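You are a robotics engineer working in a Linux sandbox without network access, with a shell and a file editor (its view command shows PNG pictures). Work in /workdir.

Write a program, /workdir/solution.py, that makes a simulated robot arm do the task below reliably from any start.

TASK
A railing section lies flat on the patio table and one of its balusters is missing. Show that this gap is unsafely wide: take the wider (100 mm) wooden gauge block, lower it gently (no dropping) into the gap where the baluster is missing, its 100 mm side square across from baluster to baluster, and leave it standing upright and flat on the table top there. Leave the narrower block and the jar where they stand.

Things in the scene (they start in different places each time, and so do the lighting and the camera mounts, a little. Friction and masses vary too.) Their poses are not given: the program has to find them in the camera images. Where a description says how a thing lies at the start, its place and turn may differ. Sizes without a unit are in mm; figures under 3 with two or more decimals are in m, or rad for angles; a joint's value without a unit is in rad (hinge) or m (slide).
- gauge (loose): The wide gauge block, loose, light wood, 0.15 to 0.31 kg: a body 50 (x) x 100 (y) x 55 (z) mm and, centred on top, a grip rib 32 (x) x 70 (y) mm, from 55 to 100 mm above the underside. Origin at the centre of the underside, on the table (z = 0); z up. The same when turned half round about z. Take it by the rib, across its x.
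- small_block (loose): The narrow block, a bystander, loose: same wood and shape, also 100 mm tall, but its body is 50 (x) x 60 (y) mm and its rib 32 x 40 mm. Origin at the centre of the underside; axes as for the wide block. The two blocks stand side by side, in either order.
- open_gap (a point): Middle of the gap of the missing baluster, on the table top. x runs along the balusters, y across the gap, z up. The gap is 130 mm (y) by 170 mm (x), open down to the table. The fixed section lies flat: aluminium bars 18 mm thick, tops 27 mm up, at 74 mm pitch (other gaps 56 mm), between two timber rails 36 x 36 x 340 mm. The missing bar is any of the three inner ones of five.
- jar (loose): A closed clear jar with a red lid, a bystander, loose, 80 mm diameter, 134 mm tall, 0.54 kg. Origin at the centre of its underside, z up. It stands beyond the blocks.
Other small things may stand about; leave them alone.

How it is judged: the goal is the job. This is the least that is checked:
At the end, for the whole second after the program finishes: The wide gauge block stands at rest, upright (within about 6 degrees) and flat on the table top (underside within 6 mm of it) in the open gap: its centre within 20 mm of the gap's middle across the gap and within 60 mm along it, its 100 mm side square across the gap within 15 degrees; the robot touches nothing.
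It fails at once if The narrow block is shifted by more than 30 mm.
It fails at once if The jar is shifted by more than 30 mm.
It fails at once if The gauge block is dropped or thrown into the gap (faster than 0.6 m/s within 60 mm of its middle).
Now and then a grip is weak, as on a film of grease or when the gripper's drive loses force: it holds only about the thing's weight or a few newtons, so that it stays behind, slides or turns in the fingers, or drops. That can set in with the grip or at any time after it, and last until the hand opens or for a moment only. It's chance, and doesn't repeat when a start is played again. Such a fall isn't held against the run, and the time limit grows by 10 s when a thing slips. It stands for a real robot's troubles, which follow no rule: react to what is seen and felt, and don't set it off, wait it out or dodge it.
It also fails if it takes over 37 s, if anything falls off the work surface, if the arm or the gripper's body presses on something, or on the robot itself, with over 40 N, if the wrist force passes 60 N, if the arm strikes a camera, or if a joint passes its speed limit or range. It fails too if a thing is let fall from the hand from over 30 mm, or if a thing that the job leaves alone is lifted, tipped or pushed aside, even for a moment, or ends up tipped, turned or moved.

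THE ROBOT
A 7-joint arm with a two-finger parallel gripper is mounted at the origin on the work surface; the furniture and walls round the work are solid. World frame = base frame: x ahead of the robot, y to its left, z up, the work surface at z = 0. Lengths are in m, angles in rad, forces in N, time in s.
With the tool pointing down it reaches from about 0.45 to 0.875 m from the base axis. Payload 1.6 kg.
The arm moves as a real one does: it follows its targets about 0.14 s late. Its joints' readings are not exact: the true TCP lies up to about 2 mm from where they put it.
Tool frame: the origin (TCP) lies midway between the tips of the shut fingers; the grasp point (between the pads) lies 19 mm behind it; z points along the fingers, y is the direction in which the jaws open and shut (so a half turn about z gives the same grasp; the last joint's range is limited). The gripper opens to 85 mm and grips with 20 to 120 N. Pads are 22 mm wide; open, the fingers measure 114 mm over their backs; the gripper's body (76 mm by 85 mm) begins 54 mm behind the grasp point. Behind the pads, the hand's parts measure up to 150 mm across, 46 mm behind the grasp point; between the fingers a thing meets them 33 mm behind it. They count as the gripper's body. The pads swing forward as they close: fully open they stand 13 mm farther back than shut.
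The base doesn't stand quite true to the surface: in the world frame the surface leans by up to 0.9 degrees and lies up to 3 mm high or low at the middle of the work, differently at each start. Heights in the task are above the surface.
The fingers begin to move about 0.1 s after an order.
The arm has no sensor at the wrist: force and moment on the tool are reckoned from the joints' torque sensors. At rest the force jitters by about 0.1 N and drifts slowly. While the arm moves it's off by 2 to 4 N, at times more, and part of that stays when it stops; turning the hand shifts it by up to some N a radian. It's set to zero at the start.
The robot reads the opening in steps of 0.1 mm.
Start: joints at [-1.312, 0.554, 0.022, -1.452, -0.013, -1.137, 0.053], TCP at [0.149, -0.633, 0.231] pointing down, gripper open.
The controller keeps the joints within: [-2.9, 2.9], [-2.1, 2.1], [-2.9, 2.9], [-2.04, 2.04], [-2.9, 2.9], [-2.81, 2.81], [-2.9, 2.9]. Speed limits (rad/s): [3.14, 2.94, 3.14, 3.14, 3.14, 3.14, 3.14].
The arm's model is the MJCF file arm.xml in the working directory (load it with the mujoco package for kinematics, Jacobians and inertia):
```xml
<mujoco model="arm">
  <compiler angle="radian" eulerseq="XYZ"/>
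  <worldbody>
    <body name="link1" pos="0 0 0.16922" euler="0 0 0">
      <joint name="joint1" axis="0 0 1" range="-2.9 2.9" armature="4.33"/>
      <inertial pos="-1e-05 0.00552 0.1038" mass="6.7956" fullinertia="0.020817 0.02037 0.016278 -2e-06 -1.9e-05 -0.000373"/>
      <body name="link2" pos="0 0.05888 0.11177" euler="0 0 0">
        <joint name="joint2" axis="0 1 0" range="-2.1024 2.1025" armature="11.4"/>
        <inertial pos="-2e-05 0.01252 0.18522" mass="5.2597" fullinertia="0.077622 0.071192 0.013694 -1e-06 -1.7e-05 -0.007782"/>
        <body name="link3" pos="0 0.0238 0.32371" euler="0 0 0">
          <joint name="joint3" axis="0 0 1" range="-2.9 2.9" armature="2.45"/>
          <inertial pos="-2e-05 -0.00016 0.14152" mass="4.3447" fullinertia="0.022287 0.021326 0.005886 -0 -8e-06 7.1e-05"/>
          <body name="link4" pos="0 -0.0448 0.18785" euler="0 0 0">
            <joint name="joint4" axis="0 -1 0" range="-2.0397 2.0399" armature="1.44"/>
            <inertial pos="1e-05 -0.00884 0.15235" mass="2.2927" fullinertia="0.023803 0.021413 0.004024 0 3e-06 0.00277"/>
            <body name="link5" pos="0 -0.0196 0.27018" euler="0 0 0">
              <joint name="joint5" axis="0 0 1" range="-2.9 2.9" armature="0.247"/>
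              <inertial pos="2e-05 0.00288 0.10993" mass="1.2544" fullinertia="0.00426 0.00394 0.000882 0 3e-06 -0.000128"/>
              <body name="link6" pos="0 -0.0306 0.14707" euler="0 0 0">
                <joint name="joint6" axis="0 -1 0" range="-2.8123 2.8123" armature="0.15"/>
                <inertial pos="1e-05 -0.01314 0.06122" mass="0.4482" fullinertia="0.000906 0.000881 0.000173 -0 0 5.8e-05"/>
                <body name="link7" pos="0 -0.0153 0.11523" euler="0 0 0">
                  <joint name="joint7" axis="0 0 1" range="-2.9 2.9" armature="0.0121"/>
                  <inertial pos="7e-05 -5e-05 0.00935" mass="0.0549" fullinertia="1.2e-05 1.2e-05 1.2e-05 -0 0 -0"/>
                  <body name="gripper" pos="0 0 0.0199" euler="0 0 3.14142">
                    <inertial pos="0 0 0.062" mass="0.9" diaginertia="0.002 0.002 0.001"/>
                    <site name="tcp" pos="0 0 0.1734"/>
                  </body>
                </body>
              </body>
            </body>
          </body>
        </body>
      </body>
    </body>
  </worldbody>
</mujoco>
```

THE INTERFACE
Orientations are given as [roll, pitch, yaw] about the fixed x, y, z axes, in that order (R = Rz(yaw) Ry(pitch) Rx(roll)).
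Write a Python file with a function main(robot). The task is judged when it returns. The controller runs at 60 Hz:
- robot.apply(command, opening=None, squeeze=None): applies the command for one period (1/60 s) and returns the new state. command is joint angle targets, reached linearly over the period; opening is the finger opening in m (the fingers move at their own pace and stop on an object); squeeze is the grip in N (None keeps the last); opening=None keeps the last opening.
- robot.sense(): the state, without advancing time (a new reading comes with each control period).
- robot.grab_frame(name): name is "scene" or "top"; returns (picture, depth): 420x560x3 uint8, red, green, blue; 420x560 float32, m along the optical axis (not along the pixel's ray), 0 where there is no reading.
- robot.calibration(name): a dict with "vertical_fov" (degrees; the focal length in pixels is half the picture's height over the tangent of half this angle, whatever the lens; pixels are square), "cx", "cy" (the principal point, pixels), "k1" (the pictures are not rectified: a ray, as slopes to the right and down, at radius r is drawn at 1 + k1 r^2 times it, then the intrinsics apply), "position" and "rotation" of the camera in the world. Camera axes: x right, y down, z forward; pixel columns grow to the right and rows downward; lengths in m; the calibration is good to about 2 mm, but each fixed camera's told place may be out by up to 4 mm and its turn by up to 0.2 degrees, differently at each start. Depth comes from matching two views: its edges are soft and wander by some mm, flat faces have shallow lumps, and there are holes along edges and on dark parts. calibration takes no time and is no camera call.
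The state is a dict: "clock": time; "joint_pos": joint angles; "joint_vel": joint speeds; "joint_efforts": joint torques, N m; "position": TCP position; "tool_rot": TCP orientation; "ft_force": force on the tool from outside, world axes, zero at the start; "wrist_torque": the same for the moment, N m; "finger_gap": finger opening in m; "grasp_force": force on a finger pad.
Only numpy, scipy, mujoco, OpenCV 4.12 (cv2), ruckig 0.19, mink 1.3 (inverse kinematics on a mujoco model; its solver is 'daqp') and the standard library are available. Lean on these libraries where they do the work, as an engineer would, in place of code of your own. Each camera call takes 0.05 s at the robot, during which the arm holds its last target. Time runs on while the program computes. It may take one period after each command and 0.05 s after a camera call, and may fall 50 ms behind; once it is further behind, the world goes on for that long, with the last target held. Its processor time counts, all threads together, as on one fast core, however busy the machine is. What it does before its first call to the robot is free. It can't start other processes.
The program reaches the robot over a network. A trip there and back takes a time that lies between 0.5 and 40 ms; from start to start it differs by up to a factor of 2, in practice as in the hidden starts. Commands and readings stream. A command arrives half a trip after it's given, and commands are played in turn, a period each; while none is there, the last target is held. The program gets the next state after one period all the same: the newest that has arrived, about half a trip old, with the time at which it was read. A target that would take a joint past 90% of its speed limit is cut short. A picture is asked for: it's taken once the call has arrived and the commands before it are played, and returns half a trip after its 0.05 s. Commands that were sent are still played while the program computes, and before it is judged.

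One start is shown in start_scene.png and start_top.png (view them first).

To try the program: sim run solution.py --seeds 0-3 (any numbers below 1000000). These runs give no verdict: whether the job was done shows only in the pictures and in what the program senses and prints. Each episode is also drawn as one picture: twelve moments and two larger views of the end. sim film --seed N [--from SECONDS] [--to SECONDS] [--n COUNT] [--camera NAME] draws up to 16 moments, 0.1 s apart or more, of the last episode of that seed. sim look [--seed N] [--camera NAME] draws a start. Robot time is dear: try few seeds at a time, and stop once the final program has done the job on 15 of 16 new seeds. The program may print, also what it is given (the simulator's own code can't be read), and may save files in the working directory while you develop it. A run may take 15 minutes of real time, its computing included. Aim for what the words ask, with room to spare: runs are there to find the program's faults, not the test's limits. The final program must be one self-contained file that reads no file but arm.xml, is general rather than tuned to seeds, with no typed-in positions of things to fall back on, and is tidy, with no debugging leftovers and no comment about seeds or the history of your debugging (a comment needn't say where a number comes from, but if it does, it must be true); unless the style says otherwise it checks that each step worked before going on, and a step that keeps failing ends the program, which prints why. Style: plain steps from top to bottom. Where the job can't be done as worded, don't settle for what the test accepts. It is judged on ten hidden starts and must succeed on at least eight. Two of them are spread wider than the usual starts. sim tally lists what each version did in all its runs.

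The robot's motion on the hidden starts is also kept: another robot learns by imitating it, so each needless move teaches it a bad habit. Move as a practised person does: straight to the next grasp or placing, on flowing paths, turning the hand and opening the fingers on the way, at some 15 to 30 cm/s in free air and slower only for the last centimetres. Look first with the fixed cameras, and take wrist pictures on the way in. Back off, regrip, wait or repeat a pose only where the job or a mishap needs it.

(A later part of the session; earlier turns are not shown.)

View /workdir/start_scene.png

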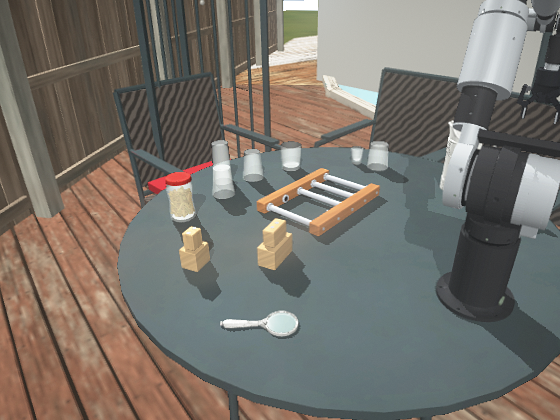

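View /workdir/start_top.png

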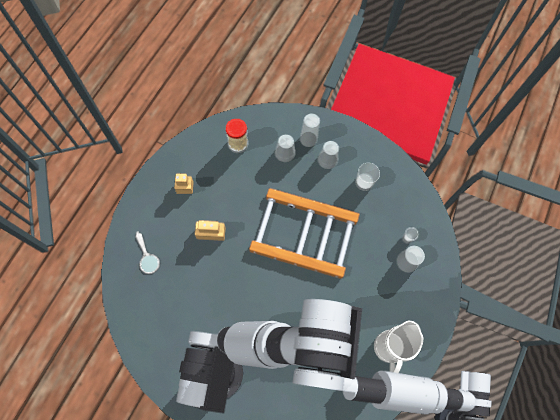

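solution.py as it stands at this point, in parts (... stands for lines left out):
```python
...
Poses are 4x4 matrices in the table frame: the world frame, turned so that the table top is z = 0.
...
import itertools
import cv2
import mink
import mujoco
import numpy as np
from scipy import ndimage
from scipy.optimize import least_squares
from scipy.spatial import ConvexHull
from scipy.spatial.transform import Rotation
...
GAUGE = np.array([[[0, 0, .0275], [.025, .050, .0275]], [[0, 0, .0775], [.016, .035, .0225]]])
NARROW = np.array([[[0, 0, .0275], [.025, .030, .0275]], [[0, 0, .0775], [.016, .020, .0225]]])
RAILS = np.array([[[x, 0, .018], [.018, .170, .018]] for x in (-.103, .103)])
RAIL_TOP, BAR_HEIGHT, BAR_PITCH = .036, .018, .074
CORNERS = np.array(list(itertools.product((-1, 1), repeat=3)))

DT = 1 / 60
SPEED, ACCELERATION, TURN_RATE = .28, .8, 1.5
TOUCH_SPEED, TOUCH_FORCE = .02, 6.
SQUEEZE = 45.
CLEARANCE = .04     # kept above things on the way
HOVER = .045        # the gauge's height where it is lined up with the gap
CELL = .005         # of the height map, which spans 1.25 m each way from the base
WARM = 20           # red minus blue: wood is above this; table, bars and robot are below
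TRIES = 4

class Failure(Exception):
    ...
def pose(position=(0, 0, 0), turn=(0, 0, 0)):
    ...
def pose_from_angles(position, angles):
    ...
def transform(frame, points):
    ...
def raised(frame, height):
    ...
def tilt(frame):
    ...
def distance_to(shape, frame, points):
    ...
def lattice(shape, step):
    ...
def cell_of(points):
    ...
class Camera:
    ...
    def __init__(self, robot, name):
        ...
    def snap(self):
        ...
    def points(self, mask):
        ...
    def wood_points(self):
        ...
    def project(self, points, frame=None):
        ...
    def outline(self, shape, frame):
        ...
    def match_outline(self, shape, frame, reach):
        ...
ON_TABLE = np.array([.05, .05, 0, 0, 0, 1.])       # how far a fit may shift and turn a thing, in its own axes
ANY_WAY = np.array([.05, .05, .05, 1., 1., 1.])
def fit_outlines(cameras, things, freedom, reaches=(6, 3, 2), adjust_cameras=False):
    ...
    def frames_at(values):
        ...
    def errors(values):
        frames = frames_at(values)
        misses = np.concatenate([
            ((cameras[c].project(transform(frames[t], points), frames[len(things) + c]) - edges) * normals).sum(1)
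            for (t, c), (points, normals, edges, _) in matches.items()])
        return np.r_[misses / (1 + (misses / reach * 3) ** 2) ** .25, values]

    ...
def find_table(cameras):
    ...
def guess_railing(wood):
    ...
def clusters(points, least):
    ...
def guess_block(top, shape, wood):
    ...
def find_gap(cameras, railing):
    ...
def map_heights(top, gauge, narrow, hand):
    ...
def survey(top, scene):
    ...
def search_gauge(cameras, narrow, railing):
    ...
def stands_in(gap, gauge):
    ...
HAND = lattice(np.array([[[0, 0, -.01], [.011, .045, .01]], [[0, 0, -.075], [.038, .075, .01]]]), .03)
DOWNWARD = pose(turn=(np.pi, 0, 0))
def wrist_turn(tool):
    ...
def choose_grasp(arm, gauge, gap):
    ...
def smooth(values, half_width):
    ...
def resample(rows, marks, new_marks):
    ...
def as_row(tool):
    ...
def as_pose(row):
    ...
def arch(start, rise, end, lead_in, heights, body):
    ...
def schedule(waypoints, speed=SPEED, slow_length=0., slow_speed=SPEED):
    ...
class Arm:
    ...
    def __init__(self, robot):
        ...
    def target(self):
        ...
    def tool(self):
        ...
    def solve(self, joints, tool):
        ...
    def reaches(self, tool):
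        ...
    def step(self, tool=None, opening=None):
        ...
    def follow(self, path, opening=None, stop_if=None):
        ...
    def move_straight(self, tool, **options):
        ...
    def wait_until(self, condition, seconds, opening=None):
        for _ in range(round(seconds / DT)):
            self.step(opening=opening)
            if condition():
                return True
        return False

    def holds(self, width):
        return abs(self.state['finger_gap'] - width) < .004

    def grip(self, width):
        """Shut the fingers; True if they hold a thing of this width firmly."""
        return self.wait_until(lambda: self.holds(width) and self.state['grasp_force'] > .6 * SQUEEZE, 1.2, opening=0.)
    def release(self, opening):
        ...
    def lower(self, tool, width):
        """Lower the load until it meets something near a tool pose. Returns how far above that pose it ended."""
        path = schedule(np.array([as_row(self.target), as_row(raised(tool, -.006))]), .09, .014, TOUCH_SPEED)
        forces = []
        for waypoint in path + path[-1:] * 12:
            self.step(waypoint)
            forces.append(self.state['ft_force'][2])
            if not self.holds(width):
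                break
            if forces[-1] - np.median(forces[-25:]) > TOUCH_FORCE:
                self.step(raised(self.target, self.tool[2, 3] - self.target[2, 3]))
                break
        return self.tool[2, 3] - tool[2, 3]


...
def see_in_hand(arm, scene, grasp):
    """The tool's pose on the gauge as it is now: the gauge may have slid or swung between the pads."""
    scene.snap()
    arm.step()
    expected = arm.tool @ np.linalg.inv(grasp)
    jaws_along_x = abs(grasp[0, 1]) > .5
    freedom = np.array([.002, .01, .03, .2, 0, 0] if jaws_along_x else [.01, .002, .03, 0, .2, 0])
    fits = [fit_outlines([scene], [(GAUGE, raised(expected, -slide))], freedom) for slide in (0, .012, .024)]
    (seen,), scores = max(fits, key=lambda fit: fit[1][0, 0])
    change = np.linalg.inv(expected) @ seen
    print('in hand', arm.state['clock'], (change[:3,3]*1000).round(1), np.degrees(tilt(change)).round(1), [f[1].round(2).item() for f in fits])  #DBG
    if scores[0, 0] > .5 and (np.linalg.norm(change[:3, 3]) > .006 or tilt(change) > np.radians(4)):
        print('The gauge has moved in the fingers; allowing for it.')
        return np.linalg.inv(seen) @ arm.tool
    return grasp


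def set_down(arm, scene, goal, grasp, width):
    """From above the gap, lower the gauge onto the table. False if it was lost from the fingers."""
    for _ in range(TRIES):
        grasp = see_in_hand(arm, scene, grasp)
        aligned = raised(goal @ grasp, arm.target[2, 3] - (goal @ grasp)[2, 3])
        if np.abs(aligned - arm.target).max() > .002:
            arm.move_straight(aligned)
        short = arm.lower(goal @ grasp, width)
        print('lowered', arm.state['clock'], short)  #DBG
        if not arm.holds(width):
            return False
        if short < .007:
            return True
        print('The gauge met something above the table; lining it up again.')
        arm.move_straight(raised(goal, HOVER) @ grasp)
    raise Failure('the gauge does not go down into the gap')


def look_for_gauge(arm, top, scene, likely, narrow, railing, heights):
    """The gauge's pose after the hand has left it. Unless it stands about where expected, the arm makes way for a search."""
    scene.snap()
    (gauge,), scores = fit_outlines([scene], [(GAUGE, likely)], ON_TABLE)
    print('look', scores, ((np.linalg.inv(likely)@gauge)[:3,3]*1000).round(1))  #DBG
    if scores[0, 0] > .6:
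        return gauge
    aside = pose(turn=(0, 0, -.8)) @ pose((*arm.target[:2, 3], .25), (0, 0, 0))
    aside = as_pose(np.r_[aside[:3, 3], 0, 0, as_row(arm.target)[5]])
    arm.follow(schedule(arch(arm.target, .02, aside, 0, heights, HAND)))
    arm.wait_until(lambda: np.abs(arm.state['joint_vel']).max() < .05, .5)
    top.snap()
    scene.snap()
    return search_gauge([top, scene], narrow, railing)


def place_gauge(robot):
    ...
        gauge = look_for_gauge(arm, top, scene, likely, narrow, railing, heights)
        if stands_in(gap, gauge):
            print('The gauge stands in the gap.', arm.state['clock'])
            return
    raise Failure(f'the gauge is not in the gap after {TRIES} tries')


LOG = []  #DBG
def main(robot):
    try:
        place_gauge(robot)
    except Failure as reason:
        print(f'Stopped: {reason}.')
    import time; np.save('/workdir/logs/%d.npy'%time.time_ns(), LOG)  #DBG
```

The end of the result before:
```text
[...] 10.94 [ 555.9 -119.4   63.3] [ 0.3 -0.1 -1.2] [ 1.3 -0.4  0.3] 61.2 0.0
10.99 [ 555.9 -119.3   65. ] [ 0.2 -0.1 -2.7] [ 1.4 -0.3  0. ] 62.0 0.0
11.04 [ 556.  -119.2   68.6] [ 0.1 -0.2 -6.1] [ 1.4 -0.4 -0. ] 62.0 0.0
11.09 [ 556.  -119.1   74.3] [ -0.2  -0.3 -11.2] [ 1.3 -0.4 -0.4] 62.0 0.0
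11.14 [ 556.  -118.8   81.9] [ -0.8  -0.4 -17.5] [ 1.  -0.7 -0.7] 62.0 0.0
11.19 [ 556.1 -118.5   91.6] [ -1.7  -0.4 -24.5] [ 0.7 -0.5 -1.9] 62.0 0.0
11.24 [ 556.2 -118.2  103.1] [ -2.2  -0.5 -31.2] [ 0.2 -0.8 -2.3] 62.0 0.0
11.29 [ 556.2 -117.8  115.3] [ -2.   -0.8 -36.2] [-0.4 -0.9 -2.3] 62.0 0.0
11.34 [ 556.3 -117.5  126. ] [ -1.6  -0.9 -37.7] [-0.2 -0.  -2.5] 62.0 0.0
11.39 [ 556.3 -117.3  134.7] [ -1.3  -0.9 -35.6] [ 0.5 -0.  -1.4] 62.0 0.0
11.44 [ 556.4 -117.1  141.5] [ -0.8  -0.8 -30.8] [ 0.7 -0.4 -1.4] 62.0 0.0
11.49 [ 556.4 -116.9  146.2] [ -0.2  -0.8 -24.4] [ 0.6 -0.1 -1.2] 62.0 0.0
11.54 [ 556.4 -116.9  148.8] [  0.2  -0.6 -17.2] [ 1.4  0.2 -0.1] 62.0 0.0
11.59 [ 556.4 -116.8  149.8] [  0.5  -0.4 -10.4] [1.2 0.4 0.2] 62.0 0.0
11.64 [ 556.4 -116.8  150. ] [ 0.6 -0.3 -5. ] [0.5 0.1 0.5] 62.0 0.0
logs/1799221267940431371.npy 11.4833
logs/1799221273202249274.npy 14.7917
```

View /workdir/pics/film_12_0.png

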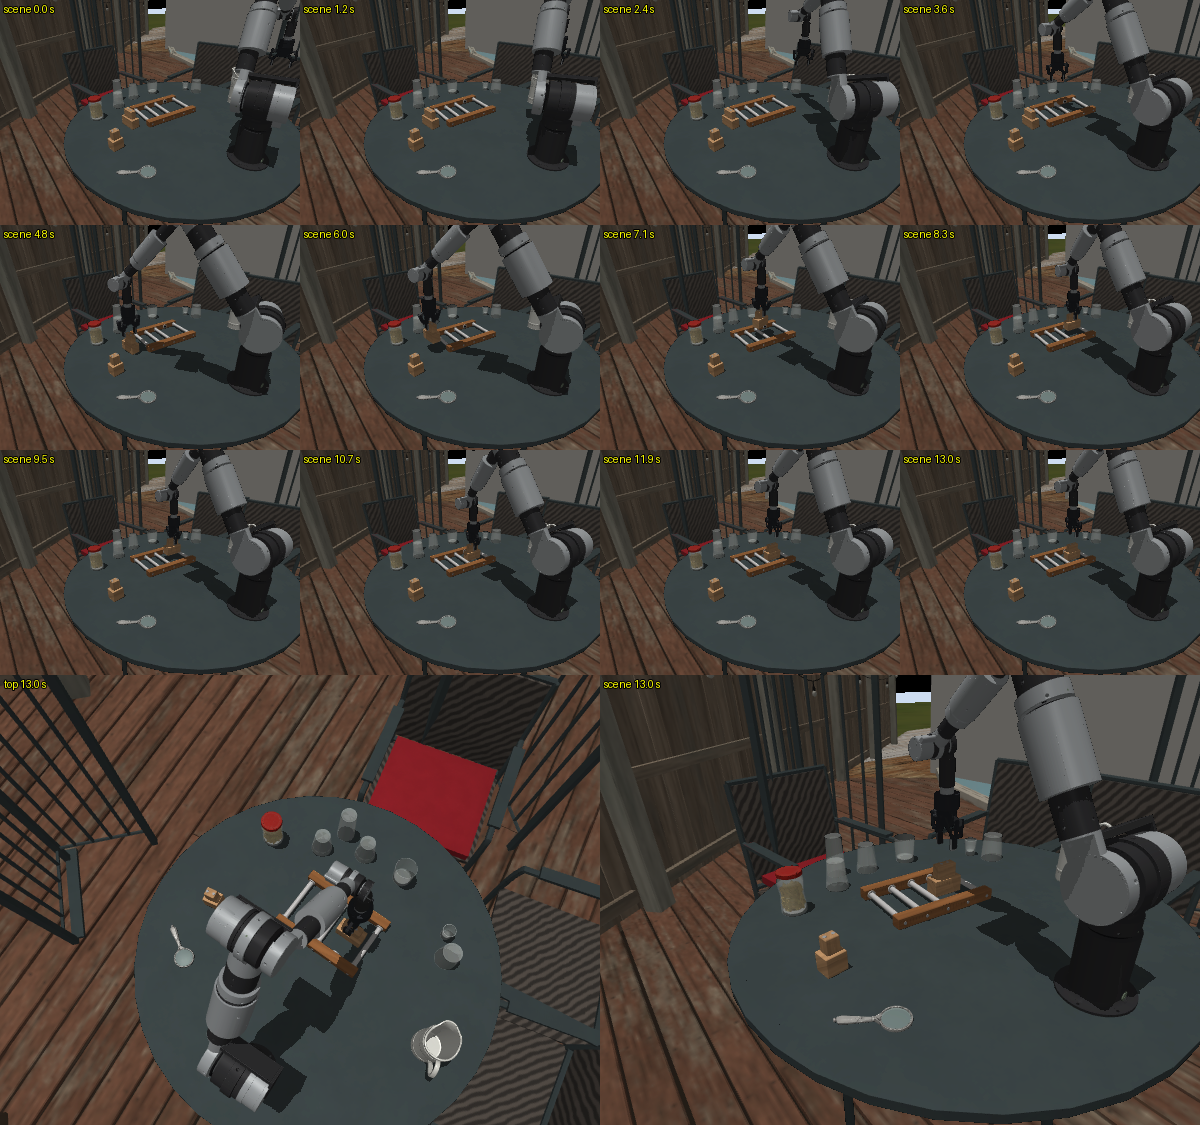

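```bash
cd /workdir; python - <<'E'
s=open('solution.py').read()
s=s.replace("""    def holds(self, width):""","""    def settle(self):
        self.wait_until(lambda: np.linalg.norm(self.tool[:3, 3] - self.target[:3, 3]) < .003, .5)

    def holds(self, width):""")
s=s.replace("""    scene.snap()
    arm.step()
""","""    arm.settle()
    scene.snap()
    arm.step()
""")
s=s.replace("    arm.wait_until(lambda: np.abs(arm.state['joint_vel']).max() < .05, .5)\n","")
s=s.replace("SQUEEZE = 45.","SQUEEZE = 30.")
s=s.replace("self.tool[2, 3] - self.target[2, 3]))","self.tool[2, 3] - self.target[2, 3] + .0005))")
s=s.replace("    change = np.linalg.inv(expected) @ seen\n","    change = np.linalg.inv(expected) @ seen\n    PICS.append(('hand',scene.picture,scene.depth,scene.pose,expected,seen))  #DBG\n")
s=s.replace("    print('look',","    PICS.append(('look',scene.picture,scene.depth,scene.pose,likely,gauge,narrow,railing))  #DBG\n    print('look',")
s=s.replace("LOG = []  #DBG","LOG = []; PICS = []  #DBG")
s=s.replace("time.time_ns(), LOG)  #DBG","time.time_ns(), LOG); import pickle; pickle.dump(PICS,open('/workdir/shots/%d.pkl'%time.time_ns(),'wb'))  #DBG")
open('solution.py','w').write(s)
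E
mkdir -p shots; sim run solution.py --seeds 2-7
cat > t4.py <<'E'
exec(open('t.py').read().split('tiles=')[0])
import glob,pickle,sys
c=S.Camera(R(D[0]),'scene');o=[]
for f in sorted(glob.glob('shots/*'))[-int(sys.argv[1]):]:
  for p in pickle.load(open(f,'rb')):
    c.pose=p[3];im=cv2.resize(p[1][...,::-1],None,fx=5,fy=5,interpolation=1)
    for F,col in((p[4],(0,255,0)),(p[5],(255,0,255))):
        for q in c.project(S.transform(F,c.outline(S.GAUGE,F)[0])): cv2.circle(im,tuple(np.round(q*5+2).astype(int).tolist()),2,col,-1)
    u,v=(c.project(p[4][None,:3,3])[0]*5).astype(int);o.append(im[v-280:v+100,u-200:u+200])
o+=[o[0]*0]*(-len(o)%4)
cv2.imwrite('o.png',np.vstack([np.hstack(o[i:i+4]) for i in range(0,len(o),4)]))
E
python t4.py 6
```

View /workdir/o.png

```text
seed 2: ran (12.63 s, 0.2 s of it while the program computed)
  peaks (forces smoothed over 0.04 s; joint_speed as a share of its limit): {'wrist_N': 25.4, 'joint_speed': 0.32}
  printed:
    gauge [0.532 0.41  0.   ] narrow [0.575 0.205 0.   ] gap [0.545 0.037 0.   ]
    gripped 6.2833 0.031702
    in hand 9.0667 [-0.3  4.5  5.4] 0.3 [0.78, 0.78, 0.78]
    The gauge has moved in the fingers; allowing for it.
    lowered 10.1833 0.006082713253560801
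    look [[0.76923077]] [-8.5  5.1  0. ]
    The gauge stands in the gap. 11.2333
seed 3: ran (11.28 s, 0.19 s of it while the program computed)
  peaks (forces smoothed over 0.04 s; joint_speed as a share of its limit): {'wrist_N': 21.02, 'joint_speed': 0.28}
  printed:
    gauge [0.473 0.245 0.   ] narrow [0.608 0.354 0.   ] gap [ 0.587 -0.011  0.   ]
    gripped 5.45 0.031702
    in hand 7.65 [0.7 5.6 6.2] 0.3 [0.73, 0.73, 0.16]
    The gauge has moved in the fingers; allowing for it.
    lowered 8.8167 0.005592481054025079
    look [[0.83783784]] [ 8.8 -8.2  0. ]
    The gauge stands in the gap. 9.8833
seed 4: ran (10.82 s, 0.18 s of it while the program computed)
  peaks (forces smoothed over 0.04 s; joint_speed as a share of its limit): {'wrist_N': 29.63, 'joint_speed': 0.25}
  printed:
    gauge [0.595 0.138 0.   ] narrow [0.55  0.353 0.   ] gap [ 0.524 -0.128  0.   ]
    gripped 5.1917 0.031702
    in hand 7.2583 [-0.6 -0.5  4.2] 0.6 [0.79, 0.79, 0.26]
    lowered 8.375 0.00016997373276401995
    look [[0.77777778]] [-6.3  6.2  0. ]
    The gauge stands in the gap. 9.425
seed 5: ran (12.66 s, 0.19 s of it while the program computed)
  peaks (forces smoothed over 0.04 s; joint_speed as a share of its limit): {'wrist_N': 7.05, 'joint_speed': 0.21}
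  printed:
    gauge [0.484 0.312 0.   ] narrow [0.504 0.2   0.   ] gap [ 0.657 -0.215  0.   ]
    gripped 5.7667 0.031702
    in hand 9.0417 [0.7 7.9 5.9] 1.4 [0.77, 0.76, 0.15]
    The gauge has moved in the fingers; allowing for it.
    lowered 10.2417 0.005644880812435686
    look [[0.8]] [ 8.6 -8.   0. ]
    The gauge stands in the gap. 11.275
seed 6: ran (13.59 s, 0.17 s of it while the program computed)
  peaks (forces smoothed over 0.04 s; joint_speed as a share of its limit): {'wrist_N': 32.92, 'joint_speed': 0.2}
  printed:
    gauge [0.472 0.365 0.   ] narrow [0.522 0.249 0.   ] gap [0.521 0.038 0.   ]
    gripped 6.0917 0.031702
    in hand 8.55 [-1.  -5.4  7. ] 2.2 [0.76, 0.76, 0.22]
    The gauge has moved in the fingers; allowing for it.
    lowered 9.6667 0.008222368221023624
    The gauge met something above the table; lining it up again.
    in hand 10.3667 [-0.8 -2.4 -0.5] 1.4 [0.72, 0.72, 0.72]
    lowered 11.1333 0.006644386196295579
    look [[0.84210526]] [-10.3   8.    0. ]
    The gauge stands in the gap. 12.1833
seed 7: ran (11.04 s, 0.21 s of it while the program computed)
  peaks (forces smoothed over 0.04 s; joint_speed as a share of its limit): {'wrist_N': 25.76, 'joint_speed': 0.44}
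  printed:
    gauge [0.586 0.156 0.   ] narrow [0.569 0.34  0.   ] gap [ 0.484 -0.008  0.   ]
    gripped 5.2083 0.031702
    in hand 7.4 [-0.5  4.7  4.5] 0.1 [0.76, 0.76, 0.29]
    The gauge has moved in the fingers; allowing for it.
    lowered 8.5833 0.0048619100325665715
    look [[0.825]] [-6.3  5.7  0. ]
    The gauge stands in the gap. 9.6333
seed 2 drawn, picture: /workdir/pics/film_18_2.png
seed 3 drawn, picture: /workdir/pics/film_18_3.png
seed 4 drawn, picture: /workdir/pics/film_18_4.png
seed 5 drawn, picture: /workdir/pics/film_18_5.png
seed 6 drawn, picture: /workdir/pics/film_18_6.png
seed 7 drawn, picture: /workdir/pics/film_18_7.png
6 run
```

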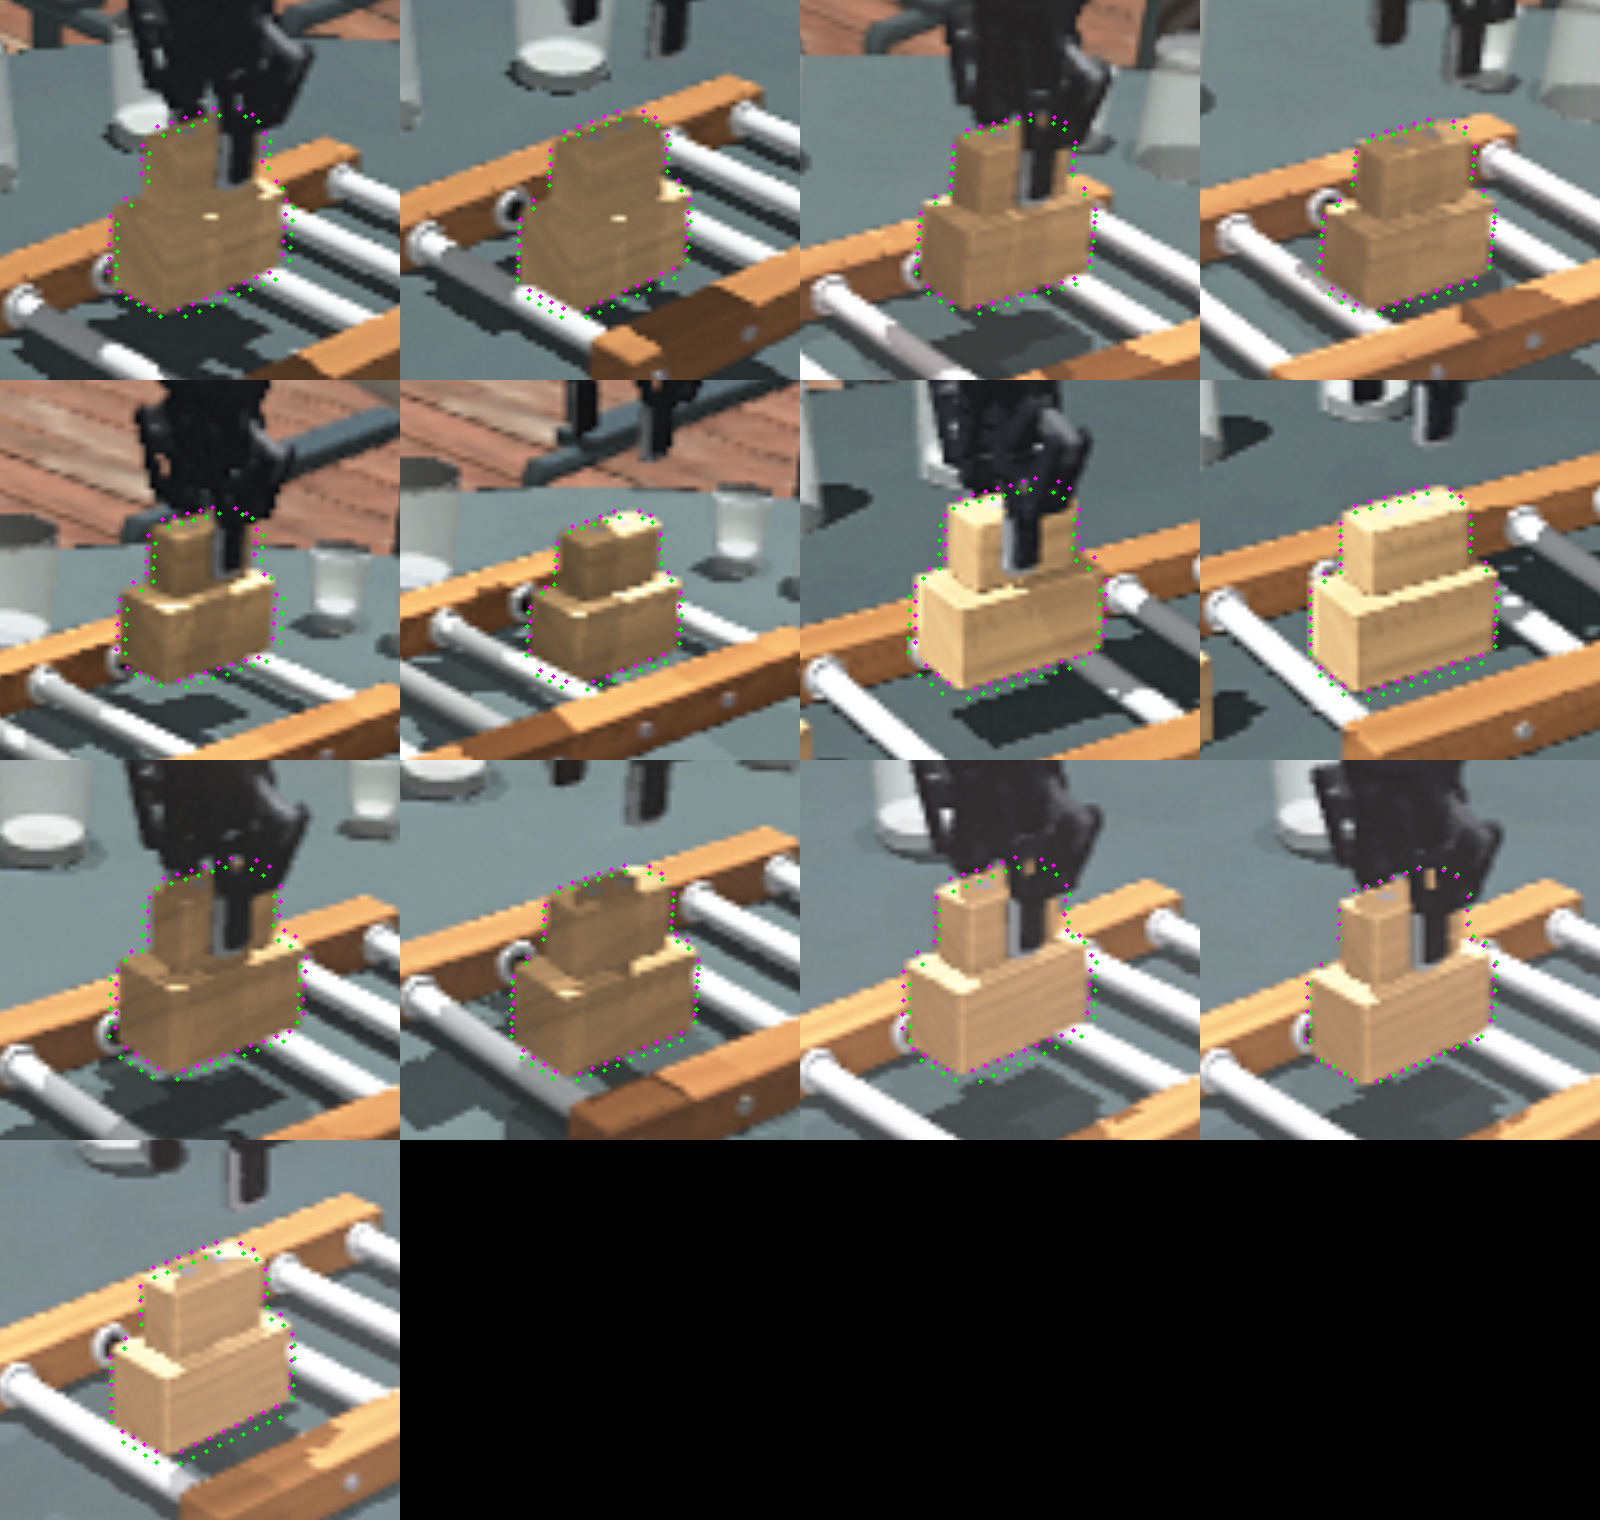

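```bash
cd /workdir; cat > t5.py <<'E'
exec(open('t.py').read().split('tiles=')[0])
np.set_printoptions(suppress=True,linewidth=200,precision=1)
A=[]
for d in D:
    r=R(d);cams=[S.Camera(r,n) for n in('top','scene')];T=S.find_table(cams);p0=[c.pose.copy() for c in cams]
    fr=S.survey(*cams)
    for c,p in zip(cams,p0):c.pose=p
    row=[]
    for sh,F in zip((S.GAUGE,S.NARROW,S.RAILS),fr):
        f=[S.fit_outlines([c],[(sh,F)],S.ON_TABLE,(5,3,2,2))[0][0] for c in cams]
        j=S.fit_outlines(cams,[(sh,F)],np.array([.05,.05,.05,0,0,1]),(5,3,2,2))[0][0]
        row+=[*(f[0]-F)[:2,3],*(f[1]-F)[:2,3],j[2,3]]
    A.append(np.array(row)*1000);print(A[-1])
print(np.mean(A,0));print(np.std(A,0))
E
python t5.py
```

```text
[-6.4  5.8 -3.4  1.   2.9 -6.6  5.6 -2.9  0.   3.9 -6.2  6.4 -4.   2.7  0.3]
[-5.8 -0.2 -4.6  5.4 -4.6 -7.2 -1.2 -5.6  4.4 -3.6 -6.7  0.8 -5.7  7.2 -2.3]
[ -2.2   1.7 -13.2   5.4  -8.   -1.6   2.6 -14.5   8.9 -10.7  -1.5   2.8 -14.3  13.1 -12.1]
[-0.5  5.6 -8.9  2.1  2.3 -0.3  4.5 -8.3  1.  -4.6  0.1  5.7 -9.8  5.3 -7.6]
[-6.   3.   2.9 -1.8  7.3 -5.7  2.9  2.8 -1.9  4.6 -4.9  3.8  2.  -1.6  5.1]
[-7.7  2.5 -3.5  3.6  0.3 -7.3  2.5 -3.9  4.7 -0.8 -9.1  3.3 -4.7  7.5  0.2]
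[-6.8  3.4  2.9 -1.4  6.4 -6.6  1.7  2.2 -0.8  4.8 -6.7  3.9  3.  -1.4  7. ]
[ -0.9   5.  -10.3   4.1  -1.8  -2.3   3.9  -8.7   2.1  -3.4  -0.6   5.  -10.3   7.4  -8.7]
[-4.5  3.3 -4.8  2.3  0.6 -4.7  2.8 -4.9  2.3 -1.2 -4.4  4.  -5.5  5.  -2.3]
[2.7 1.9 5.5 2.7 4.9 2.6 1.9 5.4 3.3 5.1 3.2 1.6 5.6 4.6 6.3]
```

```bash
cd /workdir; python - <<'E'
s=open('solution.py').read()
s=s.replace("""        misses = np.concatenate([
            ((cameras[c].project(transform(frames[t], points), frames[len(things) + c]) - edges) * normals).sum(1)
            for (t, c), (points, normals, edges, _) in matches.items()])
        return np.r_[misses / (1 + (misses / reach * 3) ** 2) ** .25, values]
""","""        terms = [values]
        for (t, c), (points, normals, edges, _) in matches.items():
            drawn = cameras[c].project(transform(frames[t], points), frames[len(things) + c])
            misses = ((drawn - edges) * normals).sum(1)
            # Rounded edges shrink the whole silhouette a little, which says nothing about the pose.
            misses -= misses.sum() / (len(misses) + 1)
            terms.append(.5 * misses / (1 + (3 * misses / reach) ** 2) ** .25)
        return np.concatenate(terms)
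""")
open('solution.py','w').write(s)
E
python t5.py; python t.py | grep '\[\['
```

```text
[-1.4  2.9  1.3 -1.6  3.2 -1.4  3.2  1.4 -1.4  3.6 -1.   1.4  0.7 -0.5  1.5]
[-1.7 -3.3 -0.9  3.1 -3.2 -1.9 -3.3 -1.1  2.8 -3.  -1.7 -3.  -1.2  4.1 -0.3]
[  3.3  -0.4  -8.4   3.9  -8.3   4.1  -1.3  -9.6   5.9  -9.8   3.9  -2.   -9.    7.9 -12.2]
[ 4.3  3.1 -5.3  0.3 -1.2  3.5  3.1 -4.7 -0.2 -1.2  4.2  2.4 -5.7  1.3 -7.2]
[-3.7  1.2  5.4 -3.2  7.2 -2.2  0.8  6.  -3.9  5.9 -1.6  0.1  4.6 -4.2  6.5]
[-2.8 -1.2  0.9  1.5  0.3 -2.5 -1.1  0.9  1.3 -0.6 -3.1 -2.2  0.7  3.3  1.5]
[-3.1  0.5  6.5 -3.6  5.8 -2.5 -0.5  5.5 -2.2  4.8 -3.   0.4  6.2 -4.8  8.1]
[ 3.7  1.2 -5.3  1.1 -1.9  3.   1.5 -4.2  0.2 -2.9  4.4  1.3 -6.1  2.3 -9.6]
[-0.2  0.5 -0.7  0.2  0.2  0.   0.3 -0.7  0.3 -0.4  0.3 -0.2 -1.2  1.2 -1.4]
[3.1 2.  5.  2.6 4.7 2.8 2.1 5.  2.9 4.8 3.1 1.9 5.  4.  7. ]
   [[1.0, 0.98], [1.0, 1.0], [0.87, 0.87]] [-0.67  0.07  0.09 -0.23]
   [[1.0, 1.0], [1.0, 0.91], [0.85, 0.89]] [ 0.49  0.7  -0.64  0.52]
   [[1.0, 1.0], [1.0, 0.85], [0.88, 0.86]] [ 0.74 -0.86  0.32  1.98]
   [[1.0, 0.92], [1.0, 1.0], [0.88, 0.86]] [-0.11 -1.25  0.96  0.75]
   [[1.0, 0.9], [1.0, 0.69], [0.87, 0.88]] [-0.42  0.28 -0.18 -1.15]
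   [[1.0, 0.92], [1.0, 0.89], [0.81, 0.87]] [ 0.03  0.81 -0.59  0.13]
   [[1.0, 0.95], [1.0, 0.95], [0.87, 0.88]] [-0.39  0.72 -0.43 -1.17]
   [[1.0, 0.93], [1.0, 0.92], [0.85, 0.85]] [ 0.16 -1.19  0.87  0.96]
```

```bash
cd /workdir; python - <<'E'
s=open('solution.py').read()
s=s.replace("(np.linalg.norm(change[:3, 3]) > .006 or tilt(change) > np.radians(4))","(slid > .007 or np.linalg.norm(change[:2, 3]) > .011 or tilt(change) > np.radians(5))")
s=s.replace("    change = np.linalg.inv(expected) @ seen\n","    change, slid = np.linalg.inv(expected) @ seen, expected[2, 3] - seen[2, 3]\n")
s=s.replace("short < .007","short < .012").replace(".09, .014, TOUCH",".09, .016, TOUCH")
open('solution.py','w').write(s)
E
sim run solution.py --seeds 10-21 | grep -v drawn
```

```text
seed 10: ran (12.08 s, 0.15 s of it while the program computed)
  peaks (forces smoothed over 0.04 s; joint_speed as a share of its limit): {'wrist_N': 35.24, 'joint_speed': 0.18}
  printed:
    gauge [0.442 0.306 0.   ] narrow [0.522 0.176 0.   ] gap [ 0.548 -0.09   0.   ]
    gripped 5.8 0.031702
    in hand 8.4417 [0.1 2.8 0.6] 0.1 [0.79, 0.79, 0.79]
    lowered 9.625 0.0004051981799143914
    look [[0.68421053]] [2.6 1.4 0. ]
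    The gauge stands in the gap. 10.675
seed 11: ran (10.94 s, 0.16 s of it while the program computed)
  peaks (forces smoothed over 0.04 s; joint_speed as a share of its limit): {'wrist_N': 37.74, 'joint_speed': 0.22}
  printed:
    gauge [0.536 0.128 0.   ] narrow [0.519 0.401 0.   ] gap [ 0.413 -0.186  0.   ]
    gripped 5.0417 0.031702
    in hand 7.2417 [-0.3 -6.3 -1. ] 0.8 [0.84, 0.84, 0.84]
    lowered 8.475 -0.0010133388678358474
    look [[0.7027027]] [-0.3 -6.3  0. ]
    The gauge stands in the gap. 9.5417
seed 12: ran (10.66 s, 0.16 s of it while the program computed)
  peaks (forces smoothed over 0.04 s; joint_speed as a share of its limit): {'wrist_N': 32.62, 'joint_speed': 0.32}
  printed:
    gauge [0.501 0.113 0.   ] narrow [0.596 0.423 0.   ] gap [ 0.49  -0.152  0.   ]
    gripped 4.8167 0.031702
    in hand 7.075 [0.1 2.  2.6] 0.1 [0.78, 0.78, 0.78]
    lowered 8.2417 0.00019242639223655822
    look [[0.75675676]] [ 3.8 -1.1  0. ]
    The gauge stands in the gap. 9.275
seed 13: ran (12.28 s, 0.17 s of it while the program computed)
  peaks (forces smoothed over 0.04 s; joint_speed as a share of its limit): {'wrist_N': 11.07, 'joint_speed': 0.16}
  printed:
    gauge [0.592 0.263 0.   ] narrow [0.58  0.167 0.   ] gap [ 0.541 -0.268  0.   ]
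    gripped 5.6333 0.031702
    in hand 8.7667 [-0.  -0.6  1.7] 1.0 [0.83, 0.8, 0.8]
    lowered 9.8333 0.0026204821660217176
    look [[0.75757576]] [ 2.8 -2.9  0. ]
    The gauge stands in the gap. 10.8833
seed 14: stopped at 37.00 s: out of time (37.0 s, 1.62 s of it while the program computed)
  peaks (forces smoothed over 0.04 s; joint_speed as a share of its limit): {'wrist_N': 42.85, 'joint_speed': 0.3}
  printed:
    gauge [0.627 0.334 0.   ] narrow [0.601 0.219 0.   ] gap [0.494 0.031 0.   ]
    gripped 6.0167 0.031702
    in hand 8.65 [0.3 5.2 0.7] 0.5 [0.7, 0.72, 0.68]
    lowered 9.8333 6.990296941163793e-05
    look [[0.41025641]] [ 15.5 -16.4   0. ]
    gripped 16.1917 0.032791
    in hand 17.3917 [-0.1 -1.3 -3.7] 6.7 [0.66, 0.66, 0.66]
    The gauge has moved in the fingers; allowing for it.
    lowered 18.725 0.0057724771682695075
    look [[0.53846154]] [ 1.3 -0.8  0. ]
    gripped 25.0917 0.032428
    in hand 26.25 [-0.1 -1.2 -3.6] 5.1 [0.66, 0.66, 0.66]
    The gauge has moved in the fingers; allowing for it.
    lowered 27.6167 0.004215922628516666
    look [[0.56410256]] [ 1.6 -2.3  0. ]
    gripped 33.9583 0.032428
    in hand 35.1083 [-0.  -0.8 -2.6] 4.9 [0.66, 0.66, 0.66]
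    lowered 35.7917 0.01033384301918143
    look [[0.55]] [ 1.2 -1.7  0. ]
seed 15: ran (15.34 s, 0.59 s of it while the program computed)
  peaks (forces smoothed over 0.04 s; joint_speed as a share of its limit): {'wrist_N': 26.44, 'joint_speed': 0.22}
  printed:
    gauge [0.479 0.31  0.   ] narrow [0.525 0.217 0.   ] gap [ 0.55  -0.184  0.   ]
    gripped 5.75 0.031702
    in hand 8.8583 [-0.2 -5.  -2.1] 0.8 [0.86, 0.86, 0.86]
    lowered 10.075 -0.00028048149675439366
    look [[0.56756757]] [-1.1 -5.   0. ]
    The gauge stands in the gap. 13.4083
seed 16: ran (12.17 s, 0.17 s of it while the program computed)
  peaks (forces smoothed over 0.04 s; joint_speed as a share of its limit): {'wrist_N': 26.29, 'joint_speed': 0.17}
  printed:
    gauge [0.571 0.287 0.   ] narrow [0.443 0.24  0.   ] gap [ 0.596 -0.153  0.   ]
    gripped 5.8583 0.031702
    in hand 8.5 [-0.  -0.5  1.2] 0.2 [0.81, 0.81, 0.81]
    lowered 9.7167 -0.00022779109065117903
    look [[0.75757576]] [-2.6  2.   0. ]
    The gauge stands in the gap. 10.7667
seed 17: ran (13.47 s, 0.17 s of it while the program computed)
  peaks (forces smoothed over 0.04 s; joint_speed as a share of its limit): {'wrist_N': 28.33, 'joint_speed': 0.14}
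  printed:
    gauge [0.453 0.413 0.   ] narrow [0.532 0.206 0.   ] gap [ 0.591 -0.189  0.   ]
    gripped 6.3917 0.031702
    in hand 9.7333 [0.1 3.5 1.8] 0.2 [0.81, 0.81, 0.81]
    lowered 11.0 -0.0014120817138528544
    look [[0.70588235]] [1.1 2.5 0. ]
    The gauge stands in the gap. 12.0667
seed 18: ran (12.49 s, 0.15 s of it while the program computed)
  peaks (forces smoothed over 0.04 s; joint_speed as a share of its limit): {'wrist_N': 34.76, 'joint_speed': 0.16}
  printed:
    gauge [0.624 0.342 0.   ] narrow [0.504 0.178 0.   ] gap [ 0.477 -0.123  0.   ]
    gripped 6.1333 0.031702
    in hand 8.8833 [0.  0.  0.7] 0.4 [0.7, 0.7, 0.7]
    lowered 10.0667 -5.191517364910164e-05
    look [[0.74358974]] [ 1.4 -0.9  0. ]
    The gauge stands in the gap. 11.1
seed 19: ran (12.41 s, 0.16 s of it while the program computed)
  peaks (forces smoothed over 0.04 s; joint_speed as a share of its limit): {'wrist_N': 34.94, 'joint_speed': 0.15}
  printed:
    gauge [0.546 0.389 0.   ] narrow [0.566 0.232 0.   ] gap [0.543 0.002 0.   ]
    gripped 6.275 0.031702
    in hand 8.775 [-0.  -0.8  1. ] 0.2 [0.72, 0.72, 0.72]
    lowered 9.9583 0.00010888181091681798
    look [[0.78947368]] [ 1.5 -0.9  0. ]
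    The gauge stands in the gap. 11.0083
seed 20: ran (13.2 s, 0.17 s of it while the program computed)
  peaks (forces smoothed over 0.04 s; joint_speed as a share of its limit): {'wrist_N': 27.52, 'joint_speed': 0.13}
  printed:
    gauge [0.564 0.414 0.   ] narrow [0.487 0.166 0.   ] gap [ 0.608 -0.128  0.   ]
    gripped 6.3667 0.031702
    in hand 9.4833 [-0.1 -2.6  2.9] 0.9 [0.76, 0.76, 0.76]
    lowered 10.7333 -0.0011822928047876477
    look [[0.73529412]] [ 3.5 -6.5  0. ]
    The gauge stands in the gap. 11.8
seed 21: ran (11.57 s, 0.17 s of it while the program computed)
  peaks (forces smoothed over 0.04 s; joint_speed as a share of its limit): {'wrist_N': 27.9, 'joint_speed': 0.31}
  printed:
    gauge [0.487 0.242 0.   ] narrow [0.761 0.227 0.   ] gap [ 0.529 -0.115  0.   ]
    gripped 5.4333 0.031702
    in hand 7.9833 [-0.  -0.1  3.5] 0.0 [0.79, 0.79, 0.79]
    lowered 9.1167 0.0011555680246809197
    look [[0.75]] [-8.3  7.3  0. ]
    The gauge stands in the gap. 10.1667
12 run
```

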